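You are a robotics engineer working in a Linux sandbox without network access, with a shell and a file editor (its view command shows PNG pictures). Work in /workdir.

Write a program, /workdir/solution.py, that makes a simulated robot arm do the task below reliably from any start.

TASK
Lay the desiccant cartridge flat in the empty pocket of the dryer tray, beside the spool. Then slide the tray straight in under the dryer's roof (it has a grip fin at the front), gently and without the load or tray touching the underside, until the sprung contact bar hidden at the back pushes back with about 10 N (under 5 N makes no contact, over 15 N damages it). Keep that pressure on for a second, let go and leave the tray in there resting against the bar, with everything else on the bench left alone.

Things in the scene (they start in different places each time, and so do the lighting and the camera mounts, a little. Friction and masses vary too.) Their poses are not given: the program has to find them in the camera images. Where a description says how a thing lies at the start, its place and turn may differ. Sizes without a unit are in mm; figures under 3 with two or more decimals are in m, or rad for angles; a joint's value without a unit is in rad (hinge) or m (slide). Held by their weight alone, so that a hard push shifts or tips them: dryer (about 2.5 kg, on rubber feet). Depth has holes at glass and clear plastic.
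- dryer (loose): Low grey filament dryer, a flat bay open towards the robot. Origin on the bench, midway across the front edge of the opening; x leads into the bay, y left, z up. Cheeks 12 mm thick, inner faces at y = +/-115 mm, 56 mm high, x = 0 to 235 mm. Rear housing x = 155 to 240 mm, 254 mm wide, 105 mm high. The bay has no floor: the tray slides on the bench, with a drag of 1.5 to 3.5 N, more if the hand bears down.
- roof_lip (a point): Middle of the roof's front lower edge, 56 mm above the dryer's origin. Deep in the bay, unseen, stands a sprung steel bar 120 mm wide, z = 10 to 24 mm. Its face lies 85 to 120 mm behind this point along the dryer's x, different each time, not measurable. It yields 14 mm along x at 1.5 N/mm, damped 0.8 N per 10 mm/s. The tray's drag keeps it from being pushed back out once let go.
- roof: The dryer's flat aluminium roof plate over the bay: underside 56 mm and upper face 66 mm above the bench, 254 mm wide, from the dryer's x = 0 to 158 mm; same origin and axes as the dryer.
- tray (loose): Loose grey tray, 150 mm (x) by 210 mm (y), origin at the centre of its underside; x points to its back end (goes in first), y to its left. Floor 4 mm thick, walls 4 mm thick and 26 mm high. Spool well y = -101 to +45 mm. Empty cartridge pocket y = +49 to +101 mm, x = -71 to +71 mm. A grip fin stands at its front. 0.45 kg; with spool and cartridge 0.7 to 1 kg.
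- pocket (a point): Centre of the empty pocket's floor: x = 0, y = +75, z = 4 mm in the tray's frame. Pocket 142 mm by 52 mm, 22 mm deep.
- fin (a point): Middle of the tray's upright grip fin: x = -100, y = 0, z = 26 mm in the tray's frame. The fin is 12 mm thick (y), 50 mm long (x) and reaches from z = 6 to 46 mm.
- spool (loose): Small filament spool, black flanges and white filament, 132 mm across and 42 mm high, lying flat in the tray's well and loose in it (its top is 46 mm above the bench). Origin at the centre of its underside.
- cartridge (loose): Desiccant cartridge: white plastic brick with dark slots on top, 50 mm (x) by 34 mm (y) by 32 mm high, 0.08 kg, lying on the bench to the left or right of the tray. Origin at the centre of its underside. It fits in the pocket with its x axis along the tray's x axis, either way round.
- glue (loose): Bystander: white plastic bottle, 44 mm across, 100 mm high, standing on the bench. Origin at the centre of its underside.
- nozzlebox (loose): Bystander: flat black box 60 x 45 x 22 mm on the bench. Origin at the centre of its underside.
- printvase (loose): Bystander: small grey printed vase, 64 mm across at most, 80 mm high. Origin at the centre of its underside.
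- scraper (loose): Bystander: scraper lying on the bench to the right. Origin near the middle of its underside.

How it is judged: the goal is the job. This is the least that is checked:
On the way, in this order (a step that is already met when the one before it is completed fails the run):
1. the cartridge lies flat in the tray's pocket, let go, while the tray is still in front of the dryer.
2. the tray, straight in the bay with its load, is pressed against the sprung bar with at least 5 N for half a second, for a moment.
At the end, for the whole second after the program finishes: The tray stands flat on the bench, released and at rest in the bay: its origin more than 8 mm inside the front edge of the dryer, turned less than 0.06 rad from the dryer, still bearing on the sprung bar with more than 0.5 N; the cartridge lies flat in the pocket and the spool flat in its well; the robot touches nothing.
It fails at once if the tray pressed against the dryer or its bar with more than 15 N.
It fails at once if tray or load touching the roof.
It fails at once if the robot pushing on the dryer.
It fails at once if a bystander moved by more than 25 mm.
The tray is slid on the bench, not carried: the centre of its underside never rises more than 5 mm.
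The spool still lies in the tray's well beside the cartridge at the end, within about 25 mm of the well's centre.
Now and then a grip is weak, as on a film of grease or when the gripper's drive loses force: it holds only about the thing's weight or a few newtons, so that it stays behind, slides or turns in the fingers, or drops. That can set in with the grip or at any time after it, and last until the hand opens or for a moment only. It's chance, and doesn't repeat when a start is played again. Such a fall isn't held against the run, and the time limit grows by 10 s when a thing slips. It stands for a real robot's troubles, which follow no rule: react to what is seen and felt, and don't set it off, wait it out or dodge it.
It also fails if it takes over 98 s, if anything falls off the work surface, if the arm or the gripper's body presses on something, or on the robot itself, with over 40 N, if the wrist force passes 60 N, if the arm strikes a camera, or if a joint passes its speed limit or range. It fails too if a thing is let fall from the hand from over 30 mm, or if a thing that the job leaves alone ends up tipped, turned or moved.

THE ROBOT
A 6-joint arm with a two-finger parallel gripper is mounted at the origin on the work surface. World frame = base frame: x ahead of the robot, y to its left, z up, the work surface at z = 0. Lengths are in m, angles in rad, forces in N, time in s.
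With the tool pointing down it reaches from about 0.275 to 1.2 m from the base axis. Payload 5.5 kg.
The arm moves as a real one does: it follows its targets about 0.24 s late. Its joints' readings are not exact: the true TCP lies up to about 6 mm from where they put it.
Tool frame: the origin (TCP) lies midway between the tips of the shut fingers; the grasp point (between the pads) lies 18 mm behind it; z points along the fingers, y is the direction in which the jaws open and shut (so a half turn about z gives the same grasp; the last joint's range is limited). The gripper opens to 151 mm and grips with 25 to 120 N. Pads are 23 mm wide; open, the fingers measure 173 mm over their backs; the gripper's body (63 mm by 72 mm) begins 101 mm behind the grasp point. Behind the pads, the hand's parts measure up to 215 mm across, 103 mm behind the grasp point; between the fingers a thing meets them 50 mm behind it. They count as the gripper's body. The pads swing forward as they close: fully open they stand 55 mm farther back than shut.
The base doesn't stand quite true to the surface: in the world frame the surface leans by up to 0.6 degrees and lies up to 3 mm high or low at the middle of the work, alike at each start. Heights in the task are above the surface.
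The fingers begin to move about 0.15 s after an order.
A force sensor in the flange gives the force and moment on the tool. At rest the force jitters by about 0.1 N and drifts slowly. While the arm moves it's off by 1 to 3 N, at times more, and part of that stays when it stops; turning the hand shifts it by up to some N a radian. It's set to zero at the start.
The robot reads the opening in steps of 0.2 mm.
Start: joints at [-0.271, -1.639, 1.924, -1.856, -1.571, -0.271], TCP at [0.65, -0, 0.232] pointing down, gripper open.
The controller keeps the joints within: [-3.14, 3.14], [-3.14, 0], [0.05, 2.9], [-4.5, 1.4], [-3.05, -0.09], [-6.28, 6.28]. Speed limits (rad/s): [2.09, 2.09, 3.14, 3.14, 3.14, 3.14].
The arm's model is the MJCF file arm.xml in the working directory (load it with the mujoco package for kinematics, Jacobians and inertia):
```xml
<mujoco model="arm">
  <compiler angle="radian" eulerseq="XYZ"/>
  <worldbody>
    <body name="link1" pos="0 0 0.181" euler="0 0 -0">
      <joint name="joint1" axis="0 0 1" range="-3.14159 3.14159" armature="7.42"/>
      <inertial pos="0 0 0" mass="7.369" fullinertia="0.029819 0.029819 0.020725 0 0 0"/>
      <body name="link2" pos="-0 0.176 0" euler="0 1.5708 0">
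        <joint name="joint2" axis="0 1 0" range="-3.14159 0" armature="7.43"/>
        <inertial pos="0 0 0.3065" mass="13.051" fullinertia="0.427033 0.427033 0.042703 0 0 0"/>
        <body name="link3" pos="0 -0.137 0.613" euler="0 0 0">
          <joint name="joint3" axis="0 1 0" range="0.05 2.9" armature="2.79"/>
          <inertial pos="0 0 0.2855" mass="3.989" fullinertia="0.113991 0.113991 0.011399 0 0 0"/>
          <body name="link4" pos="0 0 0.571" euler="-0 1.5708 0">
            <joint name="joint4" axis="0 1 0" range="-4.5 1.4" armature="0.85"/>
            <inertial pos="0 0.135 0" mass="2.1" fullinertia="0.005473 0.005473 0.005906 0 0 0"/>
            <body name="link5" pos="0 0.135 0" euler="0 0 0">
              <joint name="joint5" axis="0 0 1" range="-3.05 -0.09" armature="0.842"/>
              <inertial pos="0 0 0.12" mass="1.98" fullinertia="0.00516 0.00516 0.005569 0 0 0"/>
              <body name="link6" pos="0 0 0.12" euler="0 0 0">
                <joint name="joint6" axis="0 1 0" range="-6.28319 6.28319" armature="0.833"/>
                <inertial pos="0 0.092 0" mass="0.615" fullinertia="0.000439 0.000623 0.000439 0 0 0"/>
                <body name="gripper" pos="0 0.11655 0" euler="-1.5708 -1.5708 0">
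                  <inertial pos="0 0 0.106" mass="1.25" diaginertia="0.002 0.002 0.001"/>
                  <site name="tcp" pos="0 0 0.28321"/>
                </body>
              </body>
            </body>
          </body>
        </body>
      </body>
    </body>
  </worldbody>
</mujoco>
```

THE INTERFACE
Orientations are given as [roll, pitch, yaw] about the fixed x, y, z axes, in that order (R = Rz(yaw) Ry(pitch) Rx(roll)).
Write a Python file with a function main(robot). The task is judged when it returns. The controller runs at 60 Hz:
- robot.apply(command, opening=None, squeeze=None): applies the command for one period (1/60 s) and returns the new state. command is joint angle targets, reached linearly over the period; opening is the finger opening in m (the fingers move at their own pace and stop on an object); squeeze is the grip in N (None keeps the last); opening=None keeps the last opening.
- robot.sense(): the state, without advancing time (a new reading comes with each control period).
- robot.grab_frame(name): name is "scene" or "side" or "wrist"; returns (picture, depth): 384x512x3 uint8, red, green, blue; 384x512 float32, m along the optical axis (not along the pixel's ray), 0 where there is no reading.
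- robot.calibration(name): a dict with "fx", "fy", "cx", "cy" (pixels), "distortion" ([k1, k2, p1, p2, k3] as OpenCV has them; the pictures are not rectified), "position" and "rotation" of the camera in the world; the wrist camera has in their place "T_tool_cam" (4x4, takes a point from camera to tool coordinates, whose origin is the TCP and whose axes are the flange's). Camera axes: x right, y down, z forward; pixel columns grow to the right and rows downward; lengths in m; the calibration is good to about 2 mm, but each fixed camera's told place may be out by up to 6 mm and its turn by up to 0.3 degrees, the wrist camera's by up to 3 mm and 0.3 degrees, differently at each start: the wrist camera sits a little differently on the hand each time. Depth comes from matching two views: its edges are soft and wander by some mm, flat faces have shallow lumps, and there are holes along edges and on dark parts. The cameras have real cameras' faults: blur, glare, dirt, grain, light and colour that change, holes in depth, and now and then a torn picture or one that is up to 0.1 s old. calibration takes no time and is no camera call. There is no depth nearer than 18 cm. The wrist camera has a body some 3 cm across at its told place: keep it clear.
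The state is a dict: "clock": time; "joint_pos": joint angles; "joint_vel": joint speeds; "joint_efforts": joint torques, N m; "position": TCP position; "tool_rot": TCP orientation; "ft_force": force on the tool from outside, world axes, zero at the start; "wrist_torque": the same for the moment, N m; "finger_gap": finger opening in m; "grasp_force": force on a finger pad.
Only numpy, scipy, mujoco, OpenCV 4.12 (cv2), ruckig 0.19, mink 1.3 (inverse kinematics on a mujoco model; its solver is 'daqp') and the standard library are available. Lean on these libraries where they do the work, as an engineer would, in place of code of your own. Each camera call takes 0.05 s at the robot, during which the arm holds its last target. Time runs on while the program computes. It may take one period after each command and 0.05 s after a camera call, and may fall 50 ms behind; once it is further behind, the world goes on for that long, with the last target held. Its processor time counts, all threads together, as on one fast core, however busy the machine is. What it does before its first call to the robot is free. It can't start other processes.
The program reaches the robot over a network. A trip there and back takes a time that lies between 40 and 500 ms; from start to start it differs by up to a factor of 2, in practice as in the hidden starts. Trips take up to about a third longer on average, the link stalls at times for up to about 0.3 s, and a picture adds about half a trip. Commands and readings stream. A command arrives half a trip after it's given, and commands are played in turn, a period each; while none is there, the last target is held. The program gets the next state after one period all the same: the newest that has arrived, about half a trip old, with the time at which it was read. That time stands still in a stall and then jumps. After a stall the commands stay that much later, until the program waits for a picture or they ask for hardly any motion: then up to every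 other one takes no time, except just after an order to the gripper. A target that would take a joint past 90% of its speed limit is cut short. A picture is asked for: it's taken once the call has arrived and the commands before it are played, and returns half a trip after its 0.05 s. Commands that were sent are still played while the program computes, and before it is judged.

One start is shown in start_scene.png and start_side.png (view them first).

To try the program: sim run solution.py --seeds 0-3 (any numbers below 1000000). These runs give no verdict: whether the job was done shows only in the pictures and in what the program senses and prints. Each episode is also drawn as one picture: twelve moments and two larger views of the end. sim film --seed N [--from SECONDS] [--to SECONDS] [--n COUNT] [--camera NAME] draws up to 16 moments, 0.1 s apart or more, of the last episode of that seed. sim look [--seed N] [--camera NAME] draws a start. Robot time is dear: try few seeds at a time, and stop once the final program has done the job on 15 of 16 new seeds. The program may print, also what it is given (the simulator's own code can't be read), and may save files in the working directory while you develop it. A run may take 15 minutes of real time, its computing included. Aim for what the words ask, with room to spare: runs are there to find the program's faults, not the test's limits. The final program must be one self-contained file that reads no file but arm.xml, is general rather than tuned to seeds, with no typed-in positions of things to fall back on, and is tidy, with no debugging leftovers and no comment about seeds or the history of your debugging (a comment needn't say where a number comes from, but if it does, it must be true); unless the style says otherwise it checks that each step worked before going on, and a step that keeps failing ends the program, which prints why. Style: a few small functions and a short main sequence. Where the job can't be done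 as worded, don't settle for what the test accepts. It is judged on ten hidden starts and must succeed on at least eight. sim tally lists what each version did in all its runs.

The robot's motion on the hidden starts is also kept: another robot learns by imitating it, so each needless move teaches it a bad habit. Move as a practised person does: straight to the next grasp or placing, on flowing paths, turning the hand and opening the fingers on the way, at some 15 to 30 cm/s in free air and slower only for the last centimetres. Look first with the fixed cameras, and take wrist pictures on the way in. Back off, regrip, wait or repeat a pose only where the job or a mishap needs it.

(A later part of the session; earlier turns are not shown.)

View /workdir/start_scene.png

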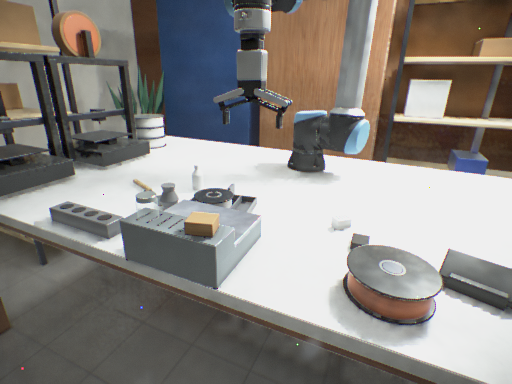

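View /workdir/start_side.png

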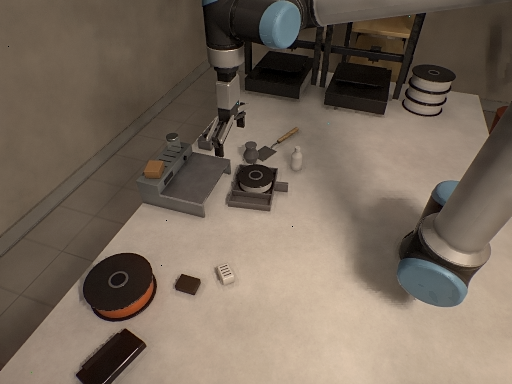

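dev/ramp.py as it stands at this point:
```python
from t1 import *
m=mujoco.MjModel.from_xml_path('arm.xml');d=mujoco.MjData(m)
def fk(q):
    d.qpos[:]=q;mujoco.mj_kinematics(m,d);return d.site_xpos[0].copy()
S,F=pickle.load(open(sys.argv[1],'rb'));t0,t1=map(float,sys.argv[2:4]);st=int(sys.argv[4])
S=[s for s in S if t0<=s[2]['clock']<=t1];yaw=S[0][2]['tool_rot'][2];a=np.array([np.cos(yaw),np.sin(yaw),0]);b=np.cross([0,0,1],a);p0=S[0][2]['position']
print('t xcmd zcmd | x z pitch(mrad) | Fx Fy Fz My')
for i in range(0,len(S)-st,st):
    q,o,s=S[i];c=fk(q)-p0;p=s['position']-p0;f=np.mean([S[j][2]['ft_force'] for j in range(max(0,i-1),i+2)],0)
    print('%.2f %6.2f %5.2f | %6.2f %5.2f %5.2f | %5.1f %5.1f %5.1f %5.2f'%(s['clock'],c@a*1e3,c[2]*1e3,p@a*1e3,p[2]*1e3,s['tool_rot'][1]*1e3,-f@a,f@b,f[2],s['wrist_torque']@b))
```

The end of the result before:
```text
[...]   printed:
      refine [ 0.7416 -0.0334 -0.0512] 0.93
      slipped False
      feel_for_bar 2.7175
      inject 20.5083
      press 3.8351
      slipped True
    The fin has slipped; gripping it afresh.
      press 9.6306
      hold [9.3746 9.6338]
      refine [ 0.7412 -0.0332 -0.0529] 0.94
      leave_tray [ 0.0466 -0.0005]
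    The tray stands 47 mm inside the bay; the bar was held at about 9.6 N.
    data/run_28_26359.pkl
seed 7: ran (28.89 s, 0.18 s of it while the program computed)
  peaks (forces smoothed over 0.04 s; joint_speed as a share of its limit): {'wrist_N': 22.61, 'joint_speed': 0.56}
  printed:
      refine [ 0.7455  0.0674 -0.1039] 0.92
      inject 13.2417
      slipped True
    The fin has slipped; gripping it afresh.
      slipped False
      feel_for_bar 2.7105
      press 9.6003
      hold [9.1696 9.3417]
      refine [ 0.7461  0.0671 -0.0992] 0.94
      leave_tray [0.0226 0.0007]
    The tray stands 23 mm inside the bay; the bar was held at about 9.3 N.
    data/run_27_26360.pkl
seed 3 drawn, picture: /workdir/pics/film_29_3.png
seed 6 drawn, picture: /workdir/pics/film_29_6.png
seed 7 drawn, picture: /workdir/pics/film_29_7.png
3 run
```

```bash
cd /workdir; python dev/ramp.py data/run_26_* 11.3 16 5; grep -n '^def \|^class ' solution.py
```

```text
t xcmd zcmd | x z pitch(mrad) | Fx Fy Fz My
11.31  -0.02 -17.56 |   0.00  0.00  0.35 |   0.5  -0.2  -1.2  0.02
11.38  -0.02 -17.56 |  -0.00 -5.71  0.31 |   0.1   0.2  -0.4  0.00
11.47  -0.02 -17.56 |  -0.04 -10.59  0.26 |   0.9   0.2  -1.1  0.01
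11.55  -0.02 -17.56 |  -0.09 -13.80  0.29 |   0.6   0.0  -0.5  0.01
11.64  -0.02 -17.56 |  -0.08 -15.74  0.23 |   0.3  -0.2  -0.3 -0.00
11.72  -0.02 -17.56 |  -0.07 -16.64  0.16 |   0.4  -0.1  -0.4  0.01
11.80  -0.02 -17.56 |  -0.00 -17.04 -0.00 |   5.0   3.8  13.0  2.03
11.88   0.10 -17.45 |   0.45 -16.78 -0.80 |   6.2   2.8  16.2  2.31
11.97   1.26 -17.31 |   0.53 -16.80 -0.98 |   4.1   2.4  13.3  2.47
12.06   4.19 -17.24 |   0.51 -17.03 -1.01 |  -0.2   0.5   3.4 -0.10
12.13   8.01 -17.21 |   0.43 -17.19 -0.69 |   0.1  -0.0   1.5 -0.04
12.22  11.42 -17.19 |   0.79 -17.32 -0.10 |   2.3   0.2   1.2  0.60
12.30  13.22 -17.18 |   1.96 -17.39  0.26 |   2.5   0.3   0.4  0.75
12.39  13.56 -17.18 |   4.56 -17.39  0.41 |   2.4   0.1  -0.1  0.65
12.47  13.56 -17.18 |   7.07 -17.39  0.48 |   2.0   0.0  -1.9  0.55
12.56  13.56 -17.20 |   9.74 -17.37  0.50 |   1.3   0.4  -1.7  0.49
12.64  13.56 -17.21 |  11.33 -17.37  0.53 |   1.7  -0.2  -1.7  0.52
12.87  13.79 -17.22 |  12.95 -17.38  0.52 |   2.6  -0.0  -1.0  0.61
12.96  15.38 -17.22 |  13.13 -17.38  0.51 |   2.3   0.2  -1.0  0.63
12.99  19.03 -17.21 |  13.18 -17.38  0.51 |   2.7   0.3  -0.8  0.69
13.12  24.64 -17.20 |  13.80 -17.37  0.51 |   3.0  -0.3  -0.3  0.77
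13.21  31.21 -17.17 |  14.88 -17.36  0.50 |   3.0  -0.5  -0.3  0.81
13.29  33.74 -17.12 |  17.25 -17.21  0.32 |   5.5  -0.4   3.1  1.58
13.37  31.35 -17.10 |  20.56 -17.21  0.36 |   3.8  -0.4   2.8  1.35
13.45  24.82 -17.12 |  25.14 -17.24  0.45 |   2.3  -0.4  -0.1  0.75
13.53  17.03 -17.15 |  28.47 -17.18  0.33 |   1.6   0.1  -0.7  0.65
13.62  11.69 -17.18 |  28.92 -17.16  0.15 |  -2.4  -0.2  -4.3 -0.75
39:class Failure(Exception):
45:def wrap(angle, period=2 * np.pi):
49:def place(frame, xy):
55:def compose(a, b):
59:def inverse(a):
63:def relative(a, b):
70:class View:
119:def fit_bench(points):
132:def probes(start, end, *offsets):
141:def tray_shape():
151:def roof_shape():
162:def search(views, shape):
181:def refine(view, shape, guess):
206:def locate(arm, view, shape, guess, what):
217:def known_heights(xy, tray, dryer):
229:class Brick:
267:def unknown_things(view, tray, dryer):
279:def find_cartridge(view, tray, dryer):
302:def held_cartridge(view, hand):
312:def tallest_between(view, a, b):
323:def hand_at(flat, z, pitch=0.0):
327:def flat_of(hand):
331:def smooth_path(poses, speed, accel, rounding):
353:class Arm:
446:class Scene:
465:def seek_cartridge(arm, scene, last_seen):
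478:def hover_over(arm, scene, xy, z):
485:def choose_grip(view, brick, yaw):
499:def pick(arm, pose, width):
508:def carry(arm, scene, goal):
518:def set_right(arm, scene, spot, roll_over):
531:def lay_in_pocket(arm, scene):
548:def lies_in_pocket(brick, view, tray):
555:def load_tray(arm, scene):
588:class TrayGrip:
638:def line_up(grip):
652:def slide_in(grip):
662:def feel_for_bar(grip):
675:def press(grip, drag):
690:def hold(grip, drag, seconds):
699:def press_and_hold(grip):
720:def leave_tray(arm, scene, grip):
732:def main(robot):
```

```bash
cd /workdir; python - <<'E'
import pickle,glob,numpy as np
np.set_printoptions(precision=2,suppress=True)
S,F=pickle.load(open(glob.glob('data/run_26_*')[0],'rb'))
print([f[1][3]['clock'] for f in F],[f[1][3]['ft_force'] for f in F])
for q,o,s in S:
    if 13.1<s['clock']<13.35 or 11.74<s['clock']<11.95: print(s['clock'],s['position']*1e3,s['ft_force'],s['wrist_torque'],round(s['finger_gap'],4),round(s['grasp_force']),o)
for fn in glob.glob('data/run_*'):
    S,F=pickle.load(open(fn,'rb'));f=np.array([s[2]['ft_force'] for s in S]);from scipy.ndimage import median_filter as mf
    k=np.where(np.abs(f-mf(f,(5,1))).max(1)>4)[0];print(fn,[(S[i][2]['clock'],round(S[i][2]['finger_gap']*1e3)) for i in k])
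E
```

```text
[0.1083, 0.2583, 3.125, 6.8333, 10.4333, 12.7833] [array([ 0.15,  0.1 , -0.07]), array([ 0.03,  0.09, -0.07]), array([ 0.29, -2.65, -0.64]), array([-0.84, -2.13, -1.17]), array([-0.68,  0.39, -1.12]), array([-2.53, -0.36, -1.14])]
11.7417 [515.46  16.92  19.29] [-0.35  0.16 -0.61] [0.   0.01 0.  ] 0.0154 0 0.0
11.7583 [515.46  16.92  19.19] [-1.44  4.43  2.6 ] [ 1.59  0.4  -0.02] 0.0139 2 0.0
11.7667 [515.47  16.96  19.14] [-0.67  3.14  1.31] [ 1.01  0.15 -0.01] 0.0134 1 0.0
11.7833 [515.49  16.99  19.07] [-1.77  3.61  2.41] [1.49 0.33 0.01] 0.0124 2 0.0
11.8 [515.51  17.    19.01] [-6.51  4.04 16.75] [1.32 2.17 0.11] 0.0117 11 0.0
11.8167 [515.59  16.97  19.07] [-7.65  2.34 19.9 ] [0.8  2.59 0.2 ] 0.0112 22 0.0
11.8333 [515.76  16.9   19.18] [-7.18  1.98 19.74] [0.84 2.52 0.19] 0.0106 34 0.0
11.8583 [515.95  16.83  19.28] [-4.49  1.76 12.93] [0.73 1.71 0.15] 0.0104 39 0.0
11.8667 [515.97  16.83  19.28] [-6.12  1.94 15.04] [0.85 2.26 0.17] 0.0104 39 0.0
11.8833 [515.98  16.82  19.26] [-6.52  2.34 16.59] [0.8  2.4  0.16] 0.0104 40 0.0
11.9083 [516.    16.81  19.26] [-6.59  2.23 16.84] [0.84 2.49 0.15] 0.0104 40 0.0
11.9167 [516.01  16.81  19.26] [-6.54  2.32 17.16] [0.82 2.51 0.16] 0.0104 40 0.0
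11.9333 [516.02  16.8   19.25] [-6.48  2.22 17.26] [0.84 2.53 0.15] 0.0104 40 0.0
13.1083 [528.68  22.57  18.67] [-2.85 -0.53 -0.54] [-0.14  0.76  0.07] 0.0112 20 0.0
13.125 [528.83  22.58  18.67] [-3.15 -0.74 -0.24] [-0.16  0.76  0.05] 0.0112 20 0.0
13.1333 [528.91  22.59  18.68] [-2.8  -0.63 -0.18] [-0.18  0.75  0.05] 0.0112 20 0.0
13.15 [529.08  22.6   18.68] [-2.64 -0.54 -0.66] [-0.19  0.77  0.06] 0.0112 20 0.0
13.175 [529.38  22.63  18.68] [-2.58 -0.43 -0.34] [-0.23  0.78  0.05] 0.0112 20 0.0
13.1917 [529.62  22.66  18.68] [-2.89 -0.85 -0.56] [-0.26  0.79  0.04] 0.0112 20 0.0
13.2083 [529.91  22.68  18.68] [-3.12 -0.32 -0.04] [-0.29  0.78  0.03] 0.0112 20 0.0
13.2167 [530.07  22.7   18.68] [-2.95 -1.12 -0.15] [-0.31  0.79  0.03] 0.0112 20 0.0
13.2333 [530.43  22.72  18.69] [-18.42  -2.72  16.39] [-0.44  5.54  0.01] 0.0104 39 0.0
13.2583 [531.22  22.75  18.85] [-4.98 -1.3   3.69] [-0.19  1.4  -0.02] 0.0102 41 0.0
13.2667 [531.47  22.77  18.84] [-6.04 -1.41  2.2 ] [-0.31  1.73 -0.02] 0.0102 40 0.0
13.2917 [532.28  22.86  18.83] [-5.47 -0.94  3.65] [-0.23  1.56 -0.03] 0.0102 40 0.0
13.3083 [532.9   22.93  18.84] [-4.87 -0.36  3.56] [-0.21  1.41 -0.03] 0.0102 40 0.0
13.325 [533.59  22.99  18.84] [-4.84 -0.26  3.43] [-0.21  1.44 -0.03] 0.0102 40 0.0
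13.3417 [534.34  23.05  18.84] [-4.85 -0.68  3.34] [-0.19  1.41 -0.02] 0.0102 40 0.0
data/run_21_17467.pkl [(4.5167, 50), (14.7083, 50), (14.725, 49)]
data/run_27_26360.pkl [(5.275, 49), (13.225, 12)]
data/run_15_13916.pkl [(4.7583, 49), (12.5917, 14), (12.6083, 11), (21.5, 12), (21.5167, 10)]
data/run_20_17466.pkl [(10.8333, 50), (10.85, 49)]
data/run_7_3094.pkl [(4.4917, 49), (12.2417, 11), (12.2917, 10), (18.0083, 10)]
data/run_26_26357.pkl [(4.4833, 50), (13.2333, 10)]
data/run_16_13917.pkl [(5.075, 49), (13.4583, 11), (13.475, 10), (23.025, 10)]
data/run_6_3091.pkl [(4.425, 49), (4.4417, 48), (12.5667, 14), (12.5833, 11), (12.6, 10), (12.625, 10)]
data/run_10_6631.pkl [(4.65, 49), (12.55, 12), (12.5583, 11)]
data/run_18_15387.pkl [(5.075, 49), (9.4417, 49), (17.9, 11)]
data/run_8_6628.pkl [(4.8, 49), (12.925, 11), (12.9417, 10)]
data/run_28_26359.pkl [(4.9167, 50), (12.8, 15), (22.225, 11)]
data/run_14_9809.pkl [(4.8667, 49), (13.6417, 11)]
data/run_12_9806.pkl [(5.075, 49), (13.4583, 11), (13.475, 10), (19.9917, 12)]
data/run_13_9805.pkl [(5.5333, 49), (14.1583, 11), (14.1667, 10)]
data/run_17_15386.pkl [(4.8417, 49), (12.875, 11)]
data/run_11_9810.pkl [(4.7583, 49), (12.5917, 14), (12.6083, 11)]
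data/run_25_25126.pkl [(4.7167, 50), (4.7333, 49), (4.75, 49), (8.9417, 50), (8.9583, 49)]
data/run_23_22096.pkl [(4.5167, 50), (14.125, 50), (24.2333, 50), (44.425, 50)]
data/run_9_6627.pkl [(5.1, 49), (13.8917, 11), (13.9083, 10)]
data/run_22_17470.pkl [(5.275, 50), (5.2917, 49)]
data/run_24_22095.pkl [(5.5417, 34), (5.5583, 33), (17.1583, 31), (23.7833, 32), (35.9667, 50), (35.9833, 49), (47.125, 49), (57.3, 50), (57.3167, 49), (67.525, 50), (67.5417, 49)]
data/run_19_17468.pkl [(4.7417, 50), (4.775, 49)]
```

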